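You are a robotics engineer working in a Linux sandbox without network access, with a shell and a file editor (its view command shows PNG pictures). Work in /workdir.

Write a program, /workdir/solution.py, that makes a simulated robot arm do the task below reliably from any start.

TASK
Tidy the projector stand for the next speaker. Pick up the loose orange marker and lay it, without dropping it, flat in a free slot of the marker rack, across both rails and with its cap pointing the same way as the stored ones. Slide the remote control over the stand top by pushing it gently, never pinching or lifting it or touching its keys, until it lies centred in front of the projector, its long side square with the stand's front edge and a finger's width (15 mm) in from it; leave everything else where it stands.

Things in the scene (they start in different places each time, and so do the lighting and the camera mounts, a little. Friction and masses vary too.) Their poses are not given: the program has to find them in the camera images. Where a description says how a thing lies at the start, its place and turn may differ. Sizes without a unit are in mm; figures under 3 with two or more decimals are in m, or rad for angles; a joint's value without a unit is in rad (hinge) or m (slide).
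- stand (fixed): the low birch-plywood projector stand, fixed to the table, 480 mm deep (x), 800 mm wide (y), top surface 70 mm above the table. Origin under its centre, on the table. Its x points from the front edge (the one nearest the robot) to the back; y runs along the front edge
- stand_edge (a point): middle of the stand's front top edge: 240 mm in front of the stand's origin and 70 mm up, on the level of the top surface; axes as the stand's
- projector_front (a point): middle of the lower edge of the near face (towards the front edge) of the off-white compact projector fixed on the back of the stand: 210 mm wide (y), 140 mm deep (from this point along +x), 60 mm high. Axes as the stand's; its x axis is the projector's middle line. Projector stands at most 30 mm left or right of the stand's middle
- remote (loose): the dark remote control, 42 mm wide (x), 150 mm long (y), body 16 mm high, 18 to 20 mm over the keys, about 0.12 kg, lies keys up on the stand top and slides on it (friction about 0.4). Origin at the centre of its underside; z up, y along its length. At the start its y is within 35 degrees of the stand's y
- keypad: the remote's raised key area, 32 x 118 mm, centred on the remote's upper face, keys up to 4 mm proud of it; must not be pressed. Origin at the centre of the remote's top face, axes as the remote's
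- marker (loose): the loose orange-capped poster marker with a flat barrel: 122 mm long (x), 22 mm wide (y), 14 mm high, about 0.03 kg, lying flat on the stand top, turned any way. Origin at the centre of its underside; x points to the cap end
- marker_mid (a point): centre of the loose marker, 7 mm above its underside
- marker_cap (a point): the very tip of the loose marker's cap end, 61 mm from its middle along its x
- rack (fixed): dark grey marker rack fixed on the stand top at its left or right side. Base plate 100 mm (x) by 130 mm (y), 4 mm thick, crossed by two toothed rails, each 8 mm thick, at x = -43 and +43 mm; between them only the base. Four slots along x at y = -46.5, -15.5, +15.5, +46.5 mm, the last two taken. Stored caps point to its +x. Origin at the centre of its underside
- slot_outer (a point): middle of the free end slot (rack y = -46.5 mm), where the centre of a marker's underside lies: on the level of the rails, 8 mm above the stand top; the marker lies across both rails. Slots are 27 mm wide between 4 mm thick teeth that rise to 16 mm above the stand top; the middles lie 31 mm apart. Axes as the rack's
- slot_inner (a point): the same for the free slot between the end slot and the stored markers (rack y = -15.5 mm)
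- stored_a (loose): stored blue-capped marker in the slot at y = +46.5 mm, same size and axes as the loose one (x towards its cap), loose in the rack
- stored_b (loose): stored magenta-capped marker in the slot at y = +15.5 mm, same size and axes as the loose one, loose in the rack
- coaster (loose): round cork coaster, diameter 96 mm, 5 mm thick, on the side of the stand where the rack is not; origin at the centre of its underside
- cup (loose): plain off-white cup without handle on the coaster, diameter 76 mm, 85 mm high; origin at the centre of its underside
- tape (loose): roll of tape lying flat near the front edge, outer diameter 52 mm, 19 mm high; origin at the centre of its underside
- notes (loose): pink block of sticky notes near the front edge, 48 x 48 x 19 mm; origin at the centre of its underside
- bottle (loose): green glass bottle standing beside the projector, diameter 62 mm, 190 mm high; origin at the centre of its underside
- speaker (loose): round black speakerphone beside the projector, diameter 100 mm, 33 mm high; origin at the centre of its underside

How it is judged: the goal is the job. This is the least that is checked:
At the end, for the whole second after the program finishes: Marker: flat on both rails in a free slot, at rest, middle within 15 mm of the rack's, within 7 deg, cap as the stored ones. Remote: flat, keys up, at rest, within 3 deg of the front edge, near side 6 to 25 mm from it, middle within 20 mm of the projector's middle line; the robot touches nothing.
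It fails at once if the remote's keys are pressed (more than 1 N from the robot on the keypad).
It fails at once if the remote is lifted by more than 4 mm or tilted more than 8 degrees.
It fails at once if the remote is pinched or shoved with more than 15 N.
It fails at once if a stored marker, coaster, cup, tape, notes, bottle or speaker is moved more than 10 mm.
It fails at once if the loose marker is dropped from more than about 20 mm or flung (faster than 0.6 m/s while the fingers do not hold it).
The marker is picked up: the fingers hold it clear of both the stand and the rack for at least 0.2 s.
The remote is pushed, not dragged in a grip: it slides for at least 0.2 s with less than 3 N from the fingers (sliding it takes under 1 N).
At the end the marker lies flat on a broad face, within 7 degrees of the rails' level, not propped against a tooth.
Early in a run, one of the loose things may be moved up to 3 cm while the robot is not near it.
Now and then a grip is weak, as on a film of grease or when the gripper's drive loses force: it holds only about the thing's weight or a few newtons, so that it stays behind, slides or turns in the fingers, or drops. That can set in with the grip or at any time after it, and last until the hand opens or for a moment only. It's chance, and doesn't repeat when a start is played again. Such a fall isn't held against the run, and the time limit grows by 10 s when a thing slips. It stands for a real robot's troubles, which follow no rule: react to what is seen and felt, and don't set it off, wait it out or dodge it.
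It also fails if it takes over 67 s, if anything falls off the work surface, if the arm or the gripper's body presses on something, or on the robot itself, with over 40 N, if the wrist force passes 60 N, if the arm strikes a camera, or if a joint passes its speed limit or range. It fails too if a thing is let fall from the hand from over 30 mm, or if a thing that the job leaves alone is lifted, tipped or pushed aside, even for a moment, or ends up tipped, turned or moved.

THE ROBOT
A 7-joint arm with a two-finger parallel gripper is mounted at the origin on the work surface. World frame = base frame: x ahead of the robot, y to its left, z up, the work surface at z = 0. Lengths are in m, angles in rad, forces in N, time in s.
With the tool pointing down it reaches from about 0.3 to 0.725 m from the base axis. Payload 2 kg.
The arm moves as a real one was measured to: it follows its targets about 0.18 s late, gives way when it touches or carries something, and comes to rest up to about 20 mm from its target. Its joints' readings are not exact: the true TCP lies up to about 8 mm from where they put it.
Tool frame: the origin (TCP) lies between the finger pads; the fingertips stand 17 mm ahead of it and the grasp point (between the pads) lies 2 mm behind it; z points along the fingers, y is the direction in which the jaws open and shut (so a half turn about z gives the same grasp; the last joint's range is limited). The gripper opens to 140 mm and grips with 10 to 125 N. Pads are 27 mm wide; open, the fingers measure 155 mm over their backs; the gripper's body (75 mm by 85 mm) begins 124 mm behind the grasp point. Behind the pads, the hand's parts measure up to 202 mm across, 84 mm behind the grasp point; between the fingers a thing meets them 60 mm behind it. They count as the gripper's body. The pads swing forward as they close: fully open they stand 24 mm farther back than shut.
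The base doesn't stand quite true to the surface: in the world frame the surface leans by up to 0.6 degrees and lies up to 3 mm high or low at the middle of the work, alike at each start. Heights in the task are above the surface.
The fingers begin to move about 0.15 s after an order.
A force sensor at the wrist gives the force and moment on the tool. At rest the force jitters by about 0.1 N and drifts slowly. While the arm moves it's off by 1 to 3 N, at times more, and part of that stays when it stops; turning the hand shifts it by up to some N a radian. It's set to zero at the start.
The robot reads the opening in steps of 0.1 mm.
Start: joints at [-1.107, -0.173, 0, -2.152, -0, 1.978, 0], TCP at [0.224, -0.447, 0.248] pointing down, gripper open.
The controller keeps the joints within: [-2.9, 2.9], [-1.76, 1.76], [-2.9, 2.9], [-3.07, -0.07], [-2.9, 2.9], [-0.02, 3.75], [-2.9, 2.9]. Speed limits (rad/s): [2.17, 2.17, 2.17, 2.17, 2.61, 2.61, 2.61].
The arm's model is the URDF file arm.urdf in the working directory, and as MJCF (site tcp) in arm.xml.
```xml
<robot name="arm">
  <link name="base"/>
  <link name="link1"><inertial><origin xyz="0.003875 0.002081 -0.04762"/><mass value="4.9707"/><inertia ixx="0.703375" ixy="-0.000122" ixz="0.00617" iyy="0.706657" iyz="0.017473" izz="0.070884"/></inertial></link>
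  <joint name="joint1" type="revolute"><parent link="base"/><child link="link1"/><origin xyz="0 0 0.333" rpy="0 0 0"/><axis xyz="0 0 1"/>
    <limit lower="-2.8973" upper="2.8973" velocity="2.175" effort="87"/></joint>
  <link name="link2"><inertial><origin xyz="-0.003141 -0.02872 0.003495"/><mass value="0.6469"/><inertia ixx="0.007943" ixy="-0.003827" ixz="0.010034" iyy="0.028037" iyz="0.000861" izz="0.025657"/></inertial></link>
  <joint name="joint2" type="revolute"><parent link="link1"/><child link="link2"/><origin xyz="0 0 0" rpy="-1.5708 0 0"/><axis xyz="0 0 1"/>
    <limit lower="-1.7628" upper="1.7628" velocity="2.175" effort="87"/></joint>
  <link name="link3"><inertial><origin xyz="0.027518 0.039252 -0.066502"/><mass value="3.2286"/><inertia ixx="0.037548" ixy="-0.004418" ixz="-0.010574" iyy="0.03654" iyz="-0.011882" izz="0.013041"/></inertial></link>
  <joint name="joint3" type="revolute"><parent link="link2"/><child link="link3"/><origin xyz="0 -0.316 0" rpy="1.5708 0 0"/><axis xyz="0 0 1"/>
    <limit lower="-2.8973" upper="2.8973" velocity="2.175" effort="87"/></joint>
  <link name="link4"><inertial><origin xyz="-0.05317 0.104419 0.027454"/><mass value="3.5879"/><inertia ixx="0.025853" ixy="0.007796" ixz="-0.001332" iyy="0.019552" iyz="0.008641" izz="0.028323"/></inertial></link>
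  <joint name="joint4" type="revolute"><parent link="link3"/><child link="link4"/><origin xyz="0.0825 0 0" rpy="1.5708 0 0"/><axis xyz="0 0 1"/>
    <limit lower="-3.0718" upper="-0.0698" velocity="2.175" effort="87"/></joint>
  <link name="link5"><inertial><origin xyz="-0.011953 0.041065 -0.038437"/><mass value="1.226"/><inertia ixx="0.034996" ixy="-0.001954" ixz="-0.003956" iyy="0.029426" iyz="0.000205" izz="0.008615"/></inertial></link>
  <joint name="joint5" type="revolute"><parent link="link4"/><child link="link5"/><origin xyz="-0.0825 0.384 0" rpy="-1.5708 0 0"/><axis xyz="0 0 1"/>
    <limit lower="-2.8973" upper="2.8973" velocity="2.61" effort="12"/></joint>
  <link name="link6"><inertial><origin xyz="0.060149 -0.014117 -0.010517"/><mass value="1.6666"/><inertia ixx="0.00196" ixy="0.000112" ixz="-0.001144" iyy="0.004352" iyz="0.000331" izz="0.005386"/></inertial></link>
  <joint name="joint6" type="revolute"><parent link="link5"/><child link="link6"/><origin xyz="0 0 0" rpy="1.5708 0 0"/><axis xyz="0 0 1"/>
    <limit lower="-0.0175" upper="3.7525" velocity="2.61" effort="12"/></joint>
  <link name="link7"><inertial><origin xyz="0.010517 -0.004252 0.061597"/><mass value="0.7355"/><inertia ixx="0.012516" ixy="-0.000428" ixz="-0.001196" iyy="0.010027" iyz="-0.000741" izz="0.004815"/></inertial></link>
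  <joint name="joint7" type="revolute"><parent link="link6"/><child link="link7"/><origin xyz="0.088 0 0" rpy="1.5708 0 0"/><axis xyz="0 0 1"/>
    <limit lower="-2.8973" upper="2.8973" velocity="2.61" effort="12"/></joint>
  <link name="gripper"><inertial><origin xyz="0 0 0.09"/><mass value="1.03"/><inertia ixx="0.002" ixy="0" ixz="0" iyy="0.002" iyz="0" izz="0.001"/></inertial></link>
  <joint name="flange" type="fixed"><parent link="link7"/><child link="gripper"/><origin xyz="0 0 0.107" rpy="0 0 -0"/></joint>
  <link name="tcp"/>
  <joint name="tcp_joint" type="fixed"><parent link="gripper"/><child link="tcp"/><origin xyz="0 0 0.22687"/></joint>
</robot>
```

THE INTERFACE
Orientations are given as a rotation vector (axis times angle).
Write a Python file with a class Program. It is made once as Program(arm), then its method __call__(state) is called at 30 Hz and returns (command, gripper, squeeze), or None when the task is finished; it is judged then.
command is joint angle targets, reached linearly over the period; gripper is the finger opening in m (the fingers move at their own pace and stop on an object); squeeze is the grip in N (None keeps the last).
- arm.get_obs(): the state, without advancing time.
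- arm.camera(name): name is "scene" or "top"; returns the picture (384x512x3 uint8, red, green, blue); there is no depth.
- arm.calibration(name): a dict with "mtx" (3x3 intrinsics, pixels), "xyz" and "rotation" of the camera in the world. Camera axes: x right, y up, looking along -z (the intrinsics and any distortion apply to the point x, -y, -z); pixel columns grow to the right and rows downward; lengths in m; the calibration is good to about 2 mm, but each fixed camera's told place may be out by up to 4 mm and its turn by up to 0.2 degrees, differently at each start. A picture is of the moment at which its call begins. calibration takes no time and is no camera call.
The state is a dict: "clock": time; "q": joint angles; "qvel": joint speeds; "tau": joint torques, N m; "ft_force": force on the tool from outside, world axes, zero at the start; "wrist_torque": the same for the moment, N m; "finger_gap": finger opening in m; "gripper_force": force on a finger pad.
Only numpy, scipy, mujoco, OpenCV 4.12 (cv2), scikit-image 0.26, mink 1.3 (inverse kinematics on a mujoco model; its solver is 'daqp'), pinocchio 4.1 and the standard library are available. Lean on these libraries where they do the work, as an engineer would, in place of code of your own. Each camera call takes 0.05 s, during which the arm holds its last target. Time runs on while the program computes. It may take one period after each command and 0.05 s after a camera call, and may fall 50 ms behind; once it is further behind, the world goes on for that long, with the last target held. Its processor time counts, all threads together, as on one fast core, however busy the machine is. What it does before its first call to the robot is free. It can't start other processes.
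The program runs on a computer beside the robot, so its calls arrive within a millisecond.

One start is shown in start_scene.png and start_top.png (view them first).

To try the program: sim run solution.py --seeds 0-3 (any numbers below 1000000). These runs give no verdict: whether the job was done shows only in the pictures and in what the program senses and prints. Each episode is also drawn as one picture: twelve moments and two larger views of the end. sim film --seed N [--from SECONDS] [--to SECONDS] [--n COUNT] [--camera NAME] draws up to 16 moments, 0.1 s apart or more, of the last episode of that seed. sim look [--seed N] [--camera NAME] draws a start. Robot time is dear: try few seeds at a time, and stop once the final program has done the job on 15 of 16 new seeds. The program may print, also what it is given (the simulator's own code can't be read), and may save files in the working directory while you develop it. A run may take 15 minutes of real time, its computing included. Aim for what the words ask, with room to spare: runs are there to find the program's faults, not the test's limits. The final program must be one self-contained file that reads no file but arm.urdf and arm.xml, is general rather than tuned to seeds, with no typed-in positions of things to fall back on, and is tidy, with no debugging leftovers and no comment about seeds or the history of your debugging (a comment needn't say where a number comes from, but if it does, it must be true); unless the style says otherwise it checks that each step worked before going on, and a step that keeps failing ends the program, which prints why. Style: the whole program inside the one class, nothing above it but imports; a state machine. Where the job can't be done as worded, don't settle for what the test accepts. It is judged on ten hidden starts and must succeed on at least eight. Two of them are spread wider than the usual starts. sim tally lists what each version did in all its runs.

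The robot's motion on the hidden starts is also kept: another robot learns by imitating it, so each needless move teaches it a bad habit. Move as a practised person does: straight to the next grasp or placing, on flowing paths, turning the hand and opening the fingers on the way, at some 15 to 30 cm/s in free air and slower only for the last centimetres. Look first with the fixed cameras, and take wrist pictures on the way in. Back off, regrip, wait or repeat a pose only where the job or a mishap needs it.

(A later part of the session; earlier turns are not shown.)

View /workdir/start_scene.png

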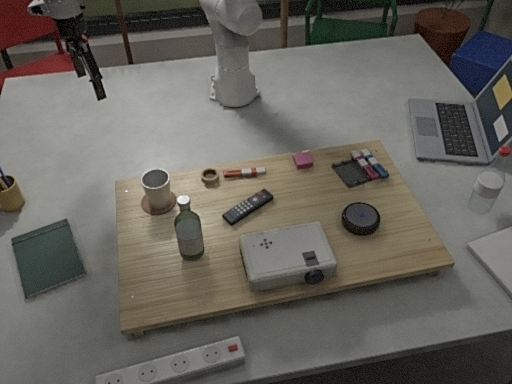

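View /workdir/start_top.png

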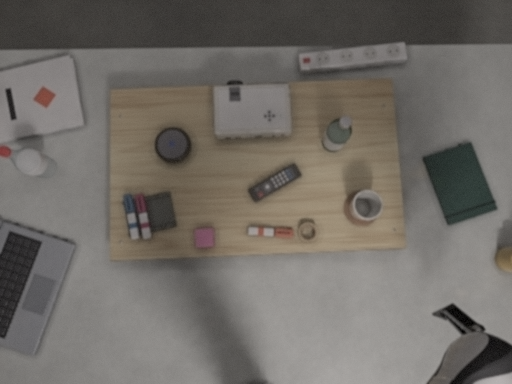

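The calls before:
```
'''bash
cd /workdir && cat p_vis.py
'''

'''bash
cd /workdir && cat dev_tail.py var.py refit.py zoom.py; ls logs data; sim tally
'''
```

```text

    # ------------------------------------------------------------------ geometry

    @staticmethod
    def _frame(x=0.0, y=0.0, z=0.0, yaw=0.0, pitch=0.0):
        c, s, cp, sp = np.cos(yaw), np.sin(yaw), np.cos(pitch), np.sin(pitch)
        return np.array([[c * cp, -s, c * sp, x], [s * cp, c, s * sp, y],
                         [-sp, 0.0, cp, z], [0.0, 0.0, 0.0, 1.0]])

    @staticmethod
    def _rigid(position, rotation):
        frame = np.eye(4)
        frame[:3, :3], frame[:3, 3] = Rotation.from_rotvec(rotation).as_matrix(), position
        return frame

    @staticmethod
    def _wrap(angle):
        return (angle + np.pi) % (2 * np.pi) - np.pi

    def _beside(self, pose, x, y=0.0, z=0.0):
        """The pose shifted along its own axes."""
        return np.append((self._frame(*pose[:4]) @ [x, y, z, 1.0])[:3], pose[3])

    def _relative(self, pose, base):
        """The pose in the axes of another."""
        local = np.linalg.solve(self._frame(*base[:4]), np.append(pose[:3], 1.0))
        return np.append(local[:3], self._wrap(pose[3] - base[3]))

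    @staticmethod
    def _distances(points, pose, half_size):
        """From points (x, y) to a rectangle at the pose."""
        local = ((points - pose[:2]) @ [1, 1j]) * np.exp(-1j * pose[3])
        return np.hypot(np.maximum(np.abs(local.real) - half_size[0], 0),
                        np.maximum(np.abs(local.imag) - half_size[1], 0))

    @staticmethod
    def _project(matrix, points):
        image = points @ matrix[:, :3].T + matrix[:, 3]
        return image[..., :2] / image[..., 2:]

    @staticmethod
    def _tip_retreat(gap):
        """How far the fingertips stand back at this opening: they swing on 100 mm links."""
        return 0.1 * (1 - np.sqrt(1 - (gap / 0.2 - 0.049) ** 2))

    # ------------------------------------------------------------------ shapes of the things

    def _bar(self, xs, section, sides, *paints):
        """Faces of a bar along x with this cross-section (y, z), cut at xs into painted stripes.

        Gives each face's corners (anticlockwise) and colour index: five per paint, of which
        0 is for the top, 1 and 2 for the sides (as listed in sides) and 3 and 4 for the ends.
        """
        ends = [section[i] for i in (0, len(section) // 2 - 1, len(section) // 2, -1)]
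        faces = [([(xs[0], *corner) for corner in ends], paints[0], 3),
                 ([(xs[-1], *corner) for corner in ends[::-1]], paints[-1], 4)]
        for x0, x1, paint in zip(xs, xs[1:], paints):
            faces += [([(x0, *a), (x1, *a), (x1, *b), (x0, *b)], paint, side)
                      for a, b, side in zip(section, section[1:], sides)]
        first = {paint: 5 * i for i, paint in enumerate(self.PAINTS)}
        colours = [first["body"] + 1 if side and paint in ("body", "rail")  # dark sides look alike
                   else first[paint] + side for _, paint, side in faces]
        return np.array([quad for quad, _, _ in faces]) / 1000, np.array(colours)

    def _make_shapes(self):
        """Each thing as a list of boxes (in mm), those that may hide others first."""
        def box(xs, ys, zs, paint):
            section = [(ys[i], zs[j]) for i, j in ((0, 0), (0, 1), (1, 1), (1, 0))]
            return self._bar(xs, section, (1, 0, 2), paint)

        def spots(z, *rectangles):
            """Level rectangles (paint, x, y, length, width) at one height."""
            tops = [box((x - a / 2, x + a / 2), (y - b / 2, y + b / 2), (z, z), paint)
                    for paint, x, y, a, b in rectangles]
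            return np.array([quads[3] for quads, _ in tops]), np.array([c[3] for _, c in tops])

        rails = []
        for x in (43, -43):
            rails += [box((x - 4, x + 4), (y - 2, y + 2), (8, 16), "rail") for y in (-62, -31, 0)]
            rails.append(box((x - 4, x + 4), (-64, 64), (4, 8), "rail"))
        rounded = [(-10.5, 2), (-10.5, 10.5), (-7, 13.5), (7, 13.5), (10.5, 10.5), (10.5, 2)]
        marker = [spots(14.5, ("clip", 34, 0, 36, 5)),
                  self._bar((-61, -33, -20, 9, 60), rounded, (1, 0, 0, 0, 2),
                            "tail", "band", "barrel", "cap")]
        keys = [("keys", x, y, 7.5, 7) for x in (-10.5, 0, 10.5) for y in (2.5, -9, -21, -32.5)]
        return {
            "marker": marker + [spots(0, ("shade", 0, -9, 122, 18), ("shadow", 0, 9, 122, 18))],
            "held": marker,
            "remote": [spots(19, *keys, ("dial", 0, 25, 9, 9)),
                       spots(17, ("keypad", 0, 0, 30, 116)),
                       box((-21, 21), (-75, 75), (0.5, 16), "body")],
            "remote's foot": [box((24, 50), (-90, 90), (0, 8), "body")],
            "rack": rails + [box((-50, 50), (-65, 65), (0, 4), "body")],
            "stored": [box((-70, 70), (0, 85), (0, 24), "body")],
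            "bottle": [box((-15, 15), (-17, 17), (140, 192), "body"),
                       box((-22, 22), (-33, 33), (0, 145), "body")],
            "finger": [box((-11, 11), (0, 6.5), (0, 66), "finger")],
            "knuckle": [box((-14, 14), (7, 30), (32, 66), "finger"),
                        box((-20, 20), (-6, 45), (66, 130), "finger")],
        }

    def _make_patterns(self):
        """Each thing's colours from above, as probe points (x, y, index of the hue)."""
        def patch(hue, xs, ys):
            return [(x / 1000, y / 1000, list(self.HUES).index(hue)) for x in xs for y in ys]

        patterns = {
            "marker": patch("orange", (35, 15, 55, -26), (0,)) + patch("orange", (22, 48), (-7, 7))
            + patch("grey", (2, -11, -42, -55), (-6, 6)),
            "remote": patch("grey", (0,), (0, -66, 66)) + patch("grey", (-13, 13), (-60, -20, 20, 60))
            + patch("wood", (-27, 27), (-60, -20, 20, 60)) + patch("wood", (0,), (-80, 80)),
            "rack": patch("blue", (35, 20, 50), (46.5,)) + patch("pink", (20, 35, 50), (15.5,))
            + patch("grey", (-44, 0, 44), (-60, -20)) + patch("grey", (-5, -45), (15.5, 46.5))
            + patch("wood", (-40, 0, 40), (-71,)) + patch("wood", (-57, 57), (-55, -20)),
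            "notes": patch("pink", (0, -15, 15), (0, -15, 15))
            + patch("pink", (-21, 21), (0,)) + patch("pink", (0,), (-21, 21))
            + patch("wood", (-36, 36), (0,)) + patch("wood", (0,), (-36, 36)),
            "projector": patch("grey", (20, 70, 110), (0, -99, 99))
            + patch("wood", (40, 70, 110), (-113, 113)) + patch("wood", (-22,), (-70, 0, 70))
            + patch("grey", (-6,), (-70, 70)),
        }
        return {name: np.array(probes) for name, probes in patterns.items()}

    def _fingers(self, hand, gap, part="finger"):
        return [(part, self._frame(*hand) @ self._frame(yaw=turn)
                 @ self._frame(0.0, gap / 2, self._tip_retreat(gap))) for turn in (0.0, np.pi)]

    # ------------------------------------------------------------------ vision

    def _plan_view(self, camera, image, height):
        """The picture as seen straight down on the stand, true to scale at this height."""
        to_stand = np.array([[0, self.CELL, -self.STAND_DEPTH / 2],
                             [self.CELL, 0, -self.STAND_WIDTH / 2], [0, 0, height], [0, 0, 1]])
        size = round(self.STAND_WIDTH / self.CELL) + 1, round(self.STAND_DEPTH / self.CELL) + 1
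        return cv2.warpPerspective(image, self.cameras[camera] @ to_stand, size,
                                   flags=cv2.INTER_LINEAR | cv2.WARP_INVERSE_MAP)

    def _cell_position(self, cells):
        return cells * self.CELL - [self.STAND_DEPTH / 2, self.STAND_WIDTH / 2]

    @staticmethod
    def _hue(colours):
        red, green, blue = np.moveaxis(colours, -1, 0)
        brightness = np.clip(red + green + blue, 0, 400) + 20  # glare adds no colour
        return (red - green) / brightness, (green - blue) / brightness

    def _classify(self, colours):
        """Index of the nearest hue."""
        first, second = self._hue(colours)
        return np.argmin([(first - a) ** 2 + (second - b) ** 2 for a, b in self.HUES.values()], 0)

    def _find_stand(self, images):
        """Fits the stand's outline in both pictures, correcting the cameras' told poses with it.

        Sets the stand's frame and the cameras' projections from it; returns whether it fitted.
        """
        told = {name: self.arm.calibration(name) for name in images}

        def cameras(x):
            stand, matrices = self._rigid(x[:3], x[3:6]), {}
            for (name, c), error in zip(told.items(), x[6:].reshape(-1, 6)):
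                pose = self._rigid(c["xyz"], c["rotation"]) @ self._rigid(error[:3], error[3:])
                matrices[name] = c["mtx"] @ np.diag([1, -1, -1]) @ np.linalg.solve(pose, stand)[:3]
            return matrices

        prior = np.zeros(18)
        prior[2] = self.STAND_HEIGHT
        wood = self._classify(cv2.GaussianBlur(images["top"], (0, 0), 1.5)) == 0
        wood = cv2.morphologyEx(wood.astype(np.uint8), cv2.MORPH_OPEN, np.ones((5, 5)))
        outlines = cv2.findContours(wood, cv2.RETR_EXTERNAL, cv2.CHAIN_APPROX_SIMPLE)[0]
        if not outlines:
            return False
        to_plane = np.linalg.inv(cameras(prior)["top"][:, [0, 1, 3]])
        outline = max(outlines, key=cv2.contourArea).astype(np.float32)
        prior[:2], _, degrees = cv2.minAreaRect(cv2.perspectiveTransform(outline, to_plane))
        prior[5] = np.radians((degrees + 45) % 90 - 45)
        spread = np.r_[1, 1, 0.003, 0.01, 0.01, 1, np.tile(np.repeat([0.0025, 0.002], 3), 2)]
        corners = np.array([[-1, -1, 0], [-1, 1, 0], [1, 1, 0], [1, -1, 0], [-1, -1, 0]]) \
            * [self.STAND_DEPTH / 2, self.STAND_WIDTH / 2, 0]
        # The scene camera sees the board's side below the back edge, so that edge is left out.
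        sides = [("top", k) for k in range(4)] + [("scene", k) for k in (0, 1, 3)]

        def lines(x):
            ends = {name: self._project(matrix, corners) for name, matrix in cameras(x).items()}
            return [ends[name][k:k + 2] for name, k in sides]

        def misfit(x):
            pixels = [(points - a) @ [a[1] - b[1], b[0] - a[0]] / np.linalg.norm(b - a)
                      for points, (a, b) in zip(edges, lines(x))]
            return np.r_[2 * np.concatenate(pixels), (x - prior) / spread]

        x = prior
        for reach in (10, 3):
            edges = [self._wood_edge(images[name], *ends, reach)
                     for (name, _), ends in zip(sides, lines(x))]
            fit = least_squares(misfit, x, loss="soft_l1", x_scale=np.minimum(spread, 0.003),
                                max_nfev=7)
            x = fit.x
        self.stand, self.cameras = self._rigid(x[:3], x[3:6]), cameras(x)
        return np.median(np.abs(fit.fun)) < 1.5

    @staticmethod
    def _wood_edge(image, start, end, reach):
        """Points where the wood's colour ends, within reach (pixels) of a line."""
        along = (end - start) / np.linalg.norm(end - start)
        across = np.array([-along[1], along[0]])
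        across *= np.sign(across @ (start - np.array(image.shape[1::-1]) / 2))
        points = np.linspace(start, end, 42)[1:-1]
        steps = np.arange(-reach - 2, reach + 2.1, 0.25)
        grid = points[:, None, None] + steps[:, None, None] * across \
            + np.arange(-2, 3)[:, None] * along
        warmth = ndimage.map_coordinates(image[..., 0] - image[..., 2], grid.T[::-1], order=1,
                                         mode="nearest").mean(0)
        drop = -ndimage.gaussian_filter1d(warmth, 3, axis=0, order=1)[8:-8]
        peak = np.maximum(drop - 0.7 * drop.max(0), 0) + 1e-9
        found = points + (steps[8:-8] @ peak / peak.sum(0))[:, None] * across
        return found[drop.max(0) >= 0.4 * np.median(drop.max(0))]

    def _search(self, thing, camera, image, lift=0.0):
        """Rough pose of a thing anywhere on the stand from its colours, or None."""
        height, degrees = self.SEARCHES[thing]
        hues = self._classify(self._plan_view(camera, image, height + lift))
        probes = self.patterns[thing]
        border = 80
        hues = np.pad(hues, border)
        seeds = cv2.erode((hues == probes[0, 2]).astype(np.uint8), np.ones((2, 2)))
        cells = 2 * np.argwhere(seeds[::2, ::2])
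        if not len(cells):
            return None
        yaws = np.radians(degrees)
        arms = (probes[:, :2] - probes[0, :2]) @ [1, 1j] * np.exp(1j * yaws)[:, None] / self.CELL
        jumps = (np.rint(arms.real) * hues.shape[1] + np.rint(arms.imag)).astype(int)
        flat, starts = hues.astype(np.int8).ravel(), cells @ [hues.shape[1], 1]
        score = np.zeros((len(cells), len(yaws)), np.int8)
        for jump, hue in zip(jumps.T, probes[:, 2]):
            score += flat.take(starts[:, None] + jump, mode="clip") == int(hue)
        if score.max() < 0.65 * len(probes):
            return None
        cell, turn = np.nonzero(score == score.max())
        near = np.linalg.norm(cells[cell] - cells[cell[len(cell) // 2]], axis=1) < 10
        yaw = np.angle(np.exp(1j * yaws[turn[near]]).mean())
        x, y = self._cell_position(cells[cell[near]].mean(0) - border)
        return self._beside([x, y, lift, yaw], *-probes[0, :2])

    def _find_notes(self, image):
        rough = self._search("notes", "top", image)
        if rough is None:
            return None
        hues = self._classify(self._plan_view("top", image, self.SEARCHES["notes"][0]))
        pink = self._cell_position(np.argwhere(hues == list(self.HUES).index("pink")))
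        (x, y), _, degrees = cv2.minAreaRect(np.float32(pink[np.hypot(*(pink - rough[:2]).T) < 0.045]))
        return np.array([x, y, 0.0, np.radians((degrees + 45) % 90 - 45)])

    def _find_tape(self, image):
        """The tape has the wood's colour: the scene camera sees a dark hole in a light ring."""
        plan = self._plan_view("scene", image, 0.019)
        offsets = np.arange(-13, 14) * self.CELL
        ring = np.interp(np.hypot(offsets[:, None], offsets), [0.012, 0.019, 0.024, 0.028],
                         [-1, 0.6, 0.6, 0.1])
        match = cv2.matchTemplate(plan.sum(2), np.float32(ring), cv2.TM_CCOEFF_NORMED)
        warm = np.isin(self._classify(plan), [list(self.HUES).index(h) for h in ("wood", "orange")])
        match *= cv2.blur(np.float32(warm), (17, 17))[13:-13, 13:-13] > 0.9
        match = match[:len(match) // 2]
        if match.max() < 0.55:
            return None
        cell = np.array(np.unravel_index(match.argmax(), match.shape)) + 13
        return np.append(self._cell_position(cell), [0.0, 0.0])

    def _find_bottle(self, image):
        """The bottle's shoulder is the greenest thing that the top camera sees."""
        green = cv2.GaussianBlur(self._plan_view("top", image, 0.095) @ [-1, 2, -1], (0, 0), 4)
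        rows = len(green) // 2
        patch = np.argwhere(green[rows:] >= 0.6 * green[rows:].max() + 0.4 * np.median(green))
        return np.append(self._cell_position(np.median(patch, 0) + [rows, 0]), [0.0, 0.0])

    def _render(self, camera, bodies, pixels, blur):
        """Share of each pixel that each colour covers, and the share left clear."""
        matrix = self.cameras[camera]
        eye = -np.linalg.solve(matrix[:, :3], matrix[:, 3])
        cover = np.zeros((5 * len(self.PAINTS), pixels.shape[1]), np.float32)
        clear = np.ones(pixels.shape[1], np.float32)
        for shape, frame in sorted(bodies, key=lambda b: np.linalg.norm(b[1][:2, 3] - eye[:2])):
            for quads, colours in self.shapes[shape]:
                corners = self._project(matrix @ frame, quads) @ [1, 1j]
                edges = corners[:, [1, 2, 3, 0]] - corners
                facing = (edges[:, 0].conj() * edges[:, 1]).imag < 0
                inward = -1j * edges[facing] / np.abs(edges[facing])
                lines = np.stack([inward.real, inward.imag,
                                  -(inward.conj() * corners[facing]).real], -1)
                inside = np.tanh(np.float32(lines * 0.85 / blur) @ pixels)
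                shares = np.maximum(inside[:, :2] + inside[:, 2:], 0).prod(1) * (clear / 4)
                for colour, share in zip(colours[facing], shares):
                    cover[colour] += share
                clear = np.maximum(clear - shares.sum(0), 0)
        return cover, clear

    def _patch(self, camera, bodies, hidden, margin):
        """Pixels (column, row, 1) on and around the bodies, less those behind the hidden ones."""
        def outline(things):
            mask = np.zeros((384, 512), np.uint8)
            for shape, frame in things:
                for quads, _ in self.shapes[shape]:
                    corners = self._project(self.cameras[camera] @ frame, quads.reshape(-1, 3))
                    cv2.fillConvexPoly(mask, cv2.convexHull(np.int32(np.rint(corners))), 1)
            return mask

        disc = cv2.getStructuringElement(cv2.MORPH_ELLIPSE, (2 * margin + 1,) * 2)
        rows, columns = np.nonzero(cv2.dilate(outline(bodies), disc) > outline(hidden))
        return np.array([columns, rows, np.ones_like(rows)])

    def _fit(self, images, bodies, guess, spread, hidden=(), backdrop=None):
        """Adjusts the parameters of bodies(parameters) until their drawing matches the pictures.

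        Brightness is matched, first softened and then sharp; for the marker also redness, which
        the cameras blur. The level of each face and of the background is solved for at every
        step. The guess holds with the given spread. Returns the parameters and the colour of each
        paint's top face.
        """
        guess, spread = np.array(guess, float), np.array(spread, float)
        x, tops = guess.copy(), {}
        red = any(shape in ("marker", "held") for shape, _ in bodies(x))
        for softness in (1.5, 0.7) if spread[0] > 0.002 else (0.7, 0.7):
            channels = [(self.BRIGHTNESS, softness, softness)] + red * [(self.REDNESS, 0.3, 1.85)]
            views = [self._view(camera, image, bodies(x), hidden, backdrop, *channel)
                     for camera, image in images.items() for channel in channels]
            views = [view for view in views if view]
            for _ in range(4):
                normal, slope = np.diag(spread ** -2), (guess - x) / spread ** 2
                nudged = [bodies(x + step) for step in np.vstack([0 * x, 3e-4 * np.eye(len(x))])]
                for draw, seen, colours, weight in views:
                    drawings = np.array([draw(things) for things in nudged])
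                    used = drawings[0].sum(1) > 0.3
                    basis = drawings[0, used]
                    solve = np.linalg.solve((basis * weight) @ basis.T + 0.01 * np.eye(len(basis)),
                                            basis * weight)
                    levels = solve @ seen
                    residual = seen - levels @ basis
                    noise = 10 * (np.median(residual ** 2) + 1.0)
                    weight[:] = 1 / (1 + residual ** 2 / noise)
                    change = levels @ (drawings[1:, used] - basis) / 3e-4
                    change -= change @ solve.T @ basis
                    normal += (change * weight) @ change.T / noise
                    slope += (change * weight) @ residual / noise
                    tops = {paint: share @ colours / share.sum() for paint, share
                            in zip(self.PAINTS, drawings[0, ::5] ** 2) if share.sum() > 1}
                step = np.linalg.solve(normal, slope)
                x += 1.4 * step
                if step @ normal @ step < 0.3:
                    break
        return x, tops

    def _view(self, camera, image, bodies, hidden, backdrop, mix, smoothing, blur):
        """One channel of a picture around the bodies, and a function that draws bodies to match."""
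        pixels = self._patch(camera, bodies, hidden, round(3 * blur))
        if blur > 1:
            pixels = pixels[:, (pixels[0] % 2 == 0) & (pixels[1] % 2 == 0)]
        if pixels.shape[1] < 20:
            return None
        left, top = np.maximum(pixels[:2].min(1) - 6, 0)
        right, bottom = pixels[:2].max(1) + 7

        def sample(picture):
            channel = cv2.GaussianBlur(picture[top:bottom, left:right] @ mix, (0, 0), smoothing)
            return channel[pixels[1] - top, pixels[0] - left]

        ground = np.ones((1, pixels.shape[1]), np.float32)
        if backdrop is not None and camera == "scene":
            ground = np.vstack([ground, sample(backdrop) / 50])

        def draw(things):
            cover, clear = self._render(camera, things, np.float32(pixels),
                                        np.hypot(blur, self.SHARPNESS[camera]))
            return np.vstack([cover, ground * clear])

        return draw, sample(image), image[pixels[1], pixels[0]], np.ones(pixels.shape[1])

    def _snap(self, image, bodies, hidden, reach):
        """Shift (x, y) that best fits the bodies, in their usual tones, to the scene picture."""
        pixels = self._patch("scene", bodies, hidden, 2)
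        cover, clear = self._render("scene", bodies, np.float32(pixels), 1.0)
        tones = np.array([[top] + 4 * [0.25] for top in self.PAINTS.values()]).ravel()
        drawing = tones @ cover + clear
        drawing -= drawing.mean()
        shifts = np.mgrid[-reach:reach + 1, -reach:reach + 1].reshape(2, -1)
        light = cv2.GaussianBlur(image @ self.BRIGHTNESS, (0, 0), 0.8)
        seen = light.take([1, light.shape[1]] @ shifts[:, :, None].swapaxes(0, 1)
                          + [1, light.shape[1]] @ pixels[:2], mode="clip")
        best = shifts[:, np.argmax(seen @ drawing / (seen.std(1) + 1e-6))]
        corners = bodies[0][1][:3, 3] + [[0, 0, 0], [0.01, 0, 0], [0, 0.01, 0]]
        origin, *steps = self._project(self.cameras["scene"], corners)
        return np.linalg.solve((steps - origin).T / 0.01, best)

    def _is(self, tops, paint, hue):
        return paint in tops and list(self.HUES)[self._classify(tops[paint])] == hue

    def _refine(self, thing, pose, images, hidden=(), backdrop=None, doubt=0.01):
        """Exact pose of a thing that lies flat, and its colours."""
        (x, y, yaw), tops = self._fit(
            images, lambda p: [(thing, self._frame(p[0], p[1], pose[2], p[2]))],
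            pose[[0, 1, 3]], [doubt, doubt, 0.15], hidden, backdrop)
        return np.array([x, y, pose[2], yaw]), tops
```

```text


import pickle, time, os, traceback
Base = Program
class Program(Base):
    def __init__(s, arm):
        s.L=[]; s.F=[]; s.E=[]; s.cpu=0
        super().__init__(arm)
    def say(s,*a):
        print('%.2f'%s._now(),*[np.round(x*([1e3,1e3,1e3,57.3]),1).tolist() if isinstance(x,np.ndarray) and x.shape==(4,) else x for x in a])
    def _enter(s,st):
        s.say(s.state,'->',st,s.offset if s.state in('grasp','push') else '')
        if s.state=='survey' and st: s.say('  mk',s.marker,'rack',s.rack,'rem',s.remote,'proj',s.projector,'notes',s.notes,'tape',s.tape)
        if s.state=='grasp': s.say('  gap',s.obs['finger_gap'],'sink',round(s.sink*1e3,1),'flip',s.flip)
        if s.state=='withdraw': s.say('  REMOTE',s._relative(s.remote,s.remote_goal()))
        if s.state=='get behind': s.say('  MARKER',s._relative(s.marker,s.slot))
        if s.state=='find marker': s.say('  marker',s.marker)
        super()._enter(st)
    def _fit(s,images,bodies,guess,spread,hidden=(),backdrop=None):
        x,t=super()._fit(images,bodies,guess,spread,hidden,backdrop)
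        s.F.append(dict(t=s._now(),state=s.state,images={k:np.uint8(v) for k,v in images.items()},bodies=bodies(x),hidden=hidden,x=x,guess=guess,tops=t,pictured=getattr(s,'pictured',None),offset=s.offset.copy(),sink=s.sink,flip=getattr(s,'flip',0)))
        return x,t
    def _check_held(s):
        r=yield from super()._check_held()
        if r!='find marker': s.say('    held',s._relative(s.pictured[0]+s.offset,s._placing_pose()),'off',s.offset,'slide %.1f pitch %.1f'%(s.slide*1e3,s.pitch*57.3))
        return r
    def _track_remote(s,im):
        h=super()._track_remote(im)
        if VERBOSE or not h: s.say('    push',h,s._relative(s.remote,s.remote_goal()),'lean',s._relative(s.remote,s.pictured[0]+s.offset))
        return h
    def _feel_down(s,a,b):
        r=yield from super()._feel_down(a,b)
        s.say('    feel',r,'z %.1f'%(s._hand()[2]*1e3),'rails %.1f'%(s._resting_height(s.RAIL_TOP)*1e3) if s.state=='seat' else '')
        return r
    def __call__(s,st):
        t=time.process_time()
        try: r=super().__call__(st)
        except Exception: traceback.print_exc(file=__import__('sys').stdout); r=None
        if r is None:
            pickle.dump(dict(L=s.L,F=s.F,cameras=s.cameras,stand=s.stand,backdrop=s.backdrop,slot=s.slot,rack=s.rack,bottle=s.bottle),open('logs/%d_%d.pkl'%(s.rack[0]*-1e4,s.marker[1]*1e4) if 0 else 'logs/r%d_%d.pkl'%(time.time(),os.getpid()),'wb'))
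            print('log pid',os.getpid()); return None
        s.L.append((s.obs,s.state,s._told_pose(),np.array([s._along(a,s._now()) for a in range(4)]),time.process_time()-t,r[0]))
        return r
VERBOSE=False
import os; os.environ['OMP_NUM_THREADS']='1'
import glob,pickle,sys,numpy as np,refit
from multiprocessing import Pool
np.set_printoptions(suppress=True,precision=1,linewidth=220)
src=open('solution.py').read(); Ds=[pickle.load(open(f,'rb')) for f in sorted(glob.glob('logs/*'))]
def use(reps):
    s=src
    for a,b in reps: assert a in s,a; s=s.replace(a,b)
    g={}; exec(s,g); refit.Program=g['Program']
def remote(v):
    name,reps=v; use(reps); rng=np.random.default_rng(0); out=name; A=[]
    for D in Ds:
        o=[]; Fs=[F for F in D['F'] if F['state']=='push'][3:]
        for F in Fs:
            h=F['pictured'][0]+F['offset']*[1,1,1,0]
            if refit.Program(None)._relative(np.r_[F['x'][:2],0,0],h)[0]<-.044: continue
            for k in range(2):
                p=refit.setup(D,F); g=p._beside(h*[1,1,0,1],-.034); g[1]=F['x'][1]; p.remote=g+rng.normal(size=4)*[.002,.002,0,.015]
                p._track_remote(np.float32(F['images']['scene'])); o.append((p._relative(p.remote,F['pictured'][0])*[1e3,1e3,1,57.3])[[0,3]])
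        o=np.array(o); out+='  %s±%s'%(o.mean(0),o.std(0)); A.append(o.std(0))
    return '%s %s'%(np.round(np.mean(A,0),2).tolist(),out)
SK=('''box((-21, 21), (-75, 75), (0.5, 16), "body"),
                       spots(0, ("shade", -14, 0, 28, 150), ("shadow", 14, 0, 28, 150))]''','box((-21, 21), (-75, 75), (0.5, 16), "body")]')
HID=('''        hidden = self._in_the_way()
        shift''','''        self.shapes["foot"]=[self._box((24, 50), (-90, 90), (0, 8), "body")]
        hidden = self._in_the_way()
        shift''')
HID2=('''                                  hidden, self.backdrop, 0.002)''','''                                  hidden+[("foot",self._frame(*(self.remote + [*shift, 0.0, 0.0])))], self.backdrop, 0.002)''')
NS=("for softness in (1.5, 0.7)","for softness in (0.7,)"); IT=("for _ in range(4):\n                normal","for _ in range(8):\n                normal"); LR=("10 * (np.median(residual ** 2) + 1.0)","10 * (np.mean(residual ** 2) + 1.0)")
if __name__=='__main__':
    V=[('base',[]),('noskirt',[SK]),('foot',[SK,HID,HID2]),('nosoft',[NS,IT]),('nosoft noskirt',[NS,IT,SK]),('nosoft foot',[NS,IT,SK,HID,HID2]),('nosoft foot mean',[NS,IT,SK,HID,HID2,LR]),('nosoft mean',[NS,IT,LR])]
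    print(*Pool(4).map(remote,V),sep='\n')
import sys,glob,pickle,time; exec(open('solution.py').read())
np.set_printoptions(suppress=True,precision=1,linewidth=200)
from ov import overlay; O=[]
rng=np.random.default_rng(0)
def drive(g):
    try:
        while 1: next(g)
    except StopIteration as e: return e.value
def setup(D,F):
    p=Program(None); p.cameras=D['cameras']; p.backdrop=D['backdrop']; p.bottle=D['bottle']; p.pictured=F['pictured']; p.offset=F['offset'].copy(); p.sink=F['sink']; p.flip=F['flip']; p.slot=D['slot']; p.rack=D['rack']
    p._lost=lambda:False; p.state=F['state']
    def look(c):
        return np.float32(F['images'][c]); yield
    f=p._fit
    def fit(*a):
        x,t=f(*a); p.last=a[1](x); return x,t
    p._fit=fit
    p._look=look; return p
if __name__=='__main__':
  for f in sorted(glob.glob('logs/*_%s.pkl'%(sys.argv[1] if len(sys.argv)>1 else '*'))):
    D=pickle.load(open(f,'rb')); print(f)
    for F in D['F']:
        o=[];t=time.process_time()
        if F['state'] in('carry','seat'):
            for k in range(6):
                p=setup(D,F); p.offset[[0,1,3]]=F['x'][:3]+(k>0)*rng.normal(size=3)*[.003,.002,.01]; p.slide=p.pitch=0
                drive(p._check_held()); o.append(np.r_[p.offset[[0,1,3]],p.slide,p.pitch]*[1e3,1e3,57,1e3,57])
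        elif F['state'] in('push','withdraw'):
            for k in range(6):
                p=setup(D,F); x=F['x'][:3]+(k>0)*rng.normal(size=3)*[.004,.003,.03]; p.remote=np.r_[x[:2],0,x[2]]
                if p._track_remote(np.float32(F['images']['scene'])): o.append((p._relative(p.remote,p.pictured[0])*[1e3,1e3,1,57])[[0,1,3]])
        if o: O.append(overlay(p,'scene',F['images']['scene'],p.last,[],k=6,w=76,h=60)); cv2.putText(O[-1],'%.1f'%F['t'],(3,15),0,.5,(0,0,255))
        if o: print('%.1f'%F['t'],F['state'],len(o),np.median(o,0),np.std(o,0),'%dms'%((time.process_time()-t)/6*1e3))
  O+=[O[0]*0]*(-len(O)%4); cv2.imwrite('m2.png',np.vstack([np.hstack(O[i:i+4]) for i in range(0,len(O),4)]))
import sys,glob,pickle; exec(open('solution.py').read()); from ov import overlay
o=[]
for a in sys.argv[1:]:
    pid,ts=a.split(':'); D=pickle.load(open(glob.glob('logs/*_%s.pkl'%pid)[0],'rb')); p=Program(None); p.cameras=D['cameras']
    p.shapes['x']=[]
    for t in ts.split(','):
        F=min([F for F in D['F'] if 'scene' in F['images']],key=lambda F:abs(F['t']-float(t)))
        im=overlay(p,'scene',F['images']['scene'],F['bodies'],[],k=10,w=46,h=46)
        p2=Program(None); p2.cameras=p.cameras; p2._patch=lambda *a:p._patch('scene',F['bodies'],[],0)
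        o.append(np.vstack([im,overlay(p2,'scene',F['images']['scene'],[],[],k=10,w=46,h=46)])); cv2.putText(o[-1],'%s %.1f'%(pid,F['t']),(3,15),0,.6,(0,0,255),2)
o+=[o[0]*0]*(-len(o)%4); cv2.imwrite('m2.png',np.vstack([np.hstack(o[i:i+4]) for i in range(0,len(o),4)]))
data:
d0.pkl
d1.pkl
d10.pkl
d11.pkl
d12.pkl
d13.pkl
d2.pkl
d3.pkl
d4.pkl
d5.pkl
d6.pkl
d7.pkl
d8.pkl
d9.pkl

logs:
r1799220659_5491.pkl
r1799220912_7698.pkl
r1799220953_9553.pkl
r1799220997_11515.pkl
r1799221251_14523.pkl
r1799221252_14527.pkl
r1799221286_14526.pkl
r1799221314_14525.pkl
r1799221466_24915.pkl
r1799221468_24918.pkl
r1799221469_24912.pkl
r1799221486_24913.pkl
r1799221509_28908.pkl
r1799221513_28961.pkl
version 1, grab.py: 2 runs, on seeds 0-1; peak wrist force 0 N, highest fall 0 mm, largest shift of a thing to be left alone 0 mm
version 2, grab.py: 12 runs, on seeds 2-13; peak wrist force 0 N, highest fall 0 mm, largest shift of a thing to be left alone 0 mm
version 3, exp1.py: 1 runs, on seeds 1; peak wrist force 2 N, highest fall 0 mm, largest shift of a thing to be left alone 0 mm
version 4, dev.py: 1 runs, on seeds 1; peak wrist force 7 N, highest fall 0 mm, largest shift of a thing to be left alone 0 mm
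version 5, dev.py: 3 runs, on seeds 5-6,8; peak wrist force 8 N, highest fall 0 mm, largest shift of a thing to be left alone 0 mm
version 6, dev.py: 4 runs, on seeds 20-23; peak wrist force 7 N, highest fall 0 mm, largest shift of a thing to be left alone 0 mm
version 7, dev.py: 6 runs, on seeds 22-27; peak wrist force 8 N, highest fall 0 mm, largest shift of a thing to be left alone 0 mm
The program as it stands hasn't run.
```

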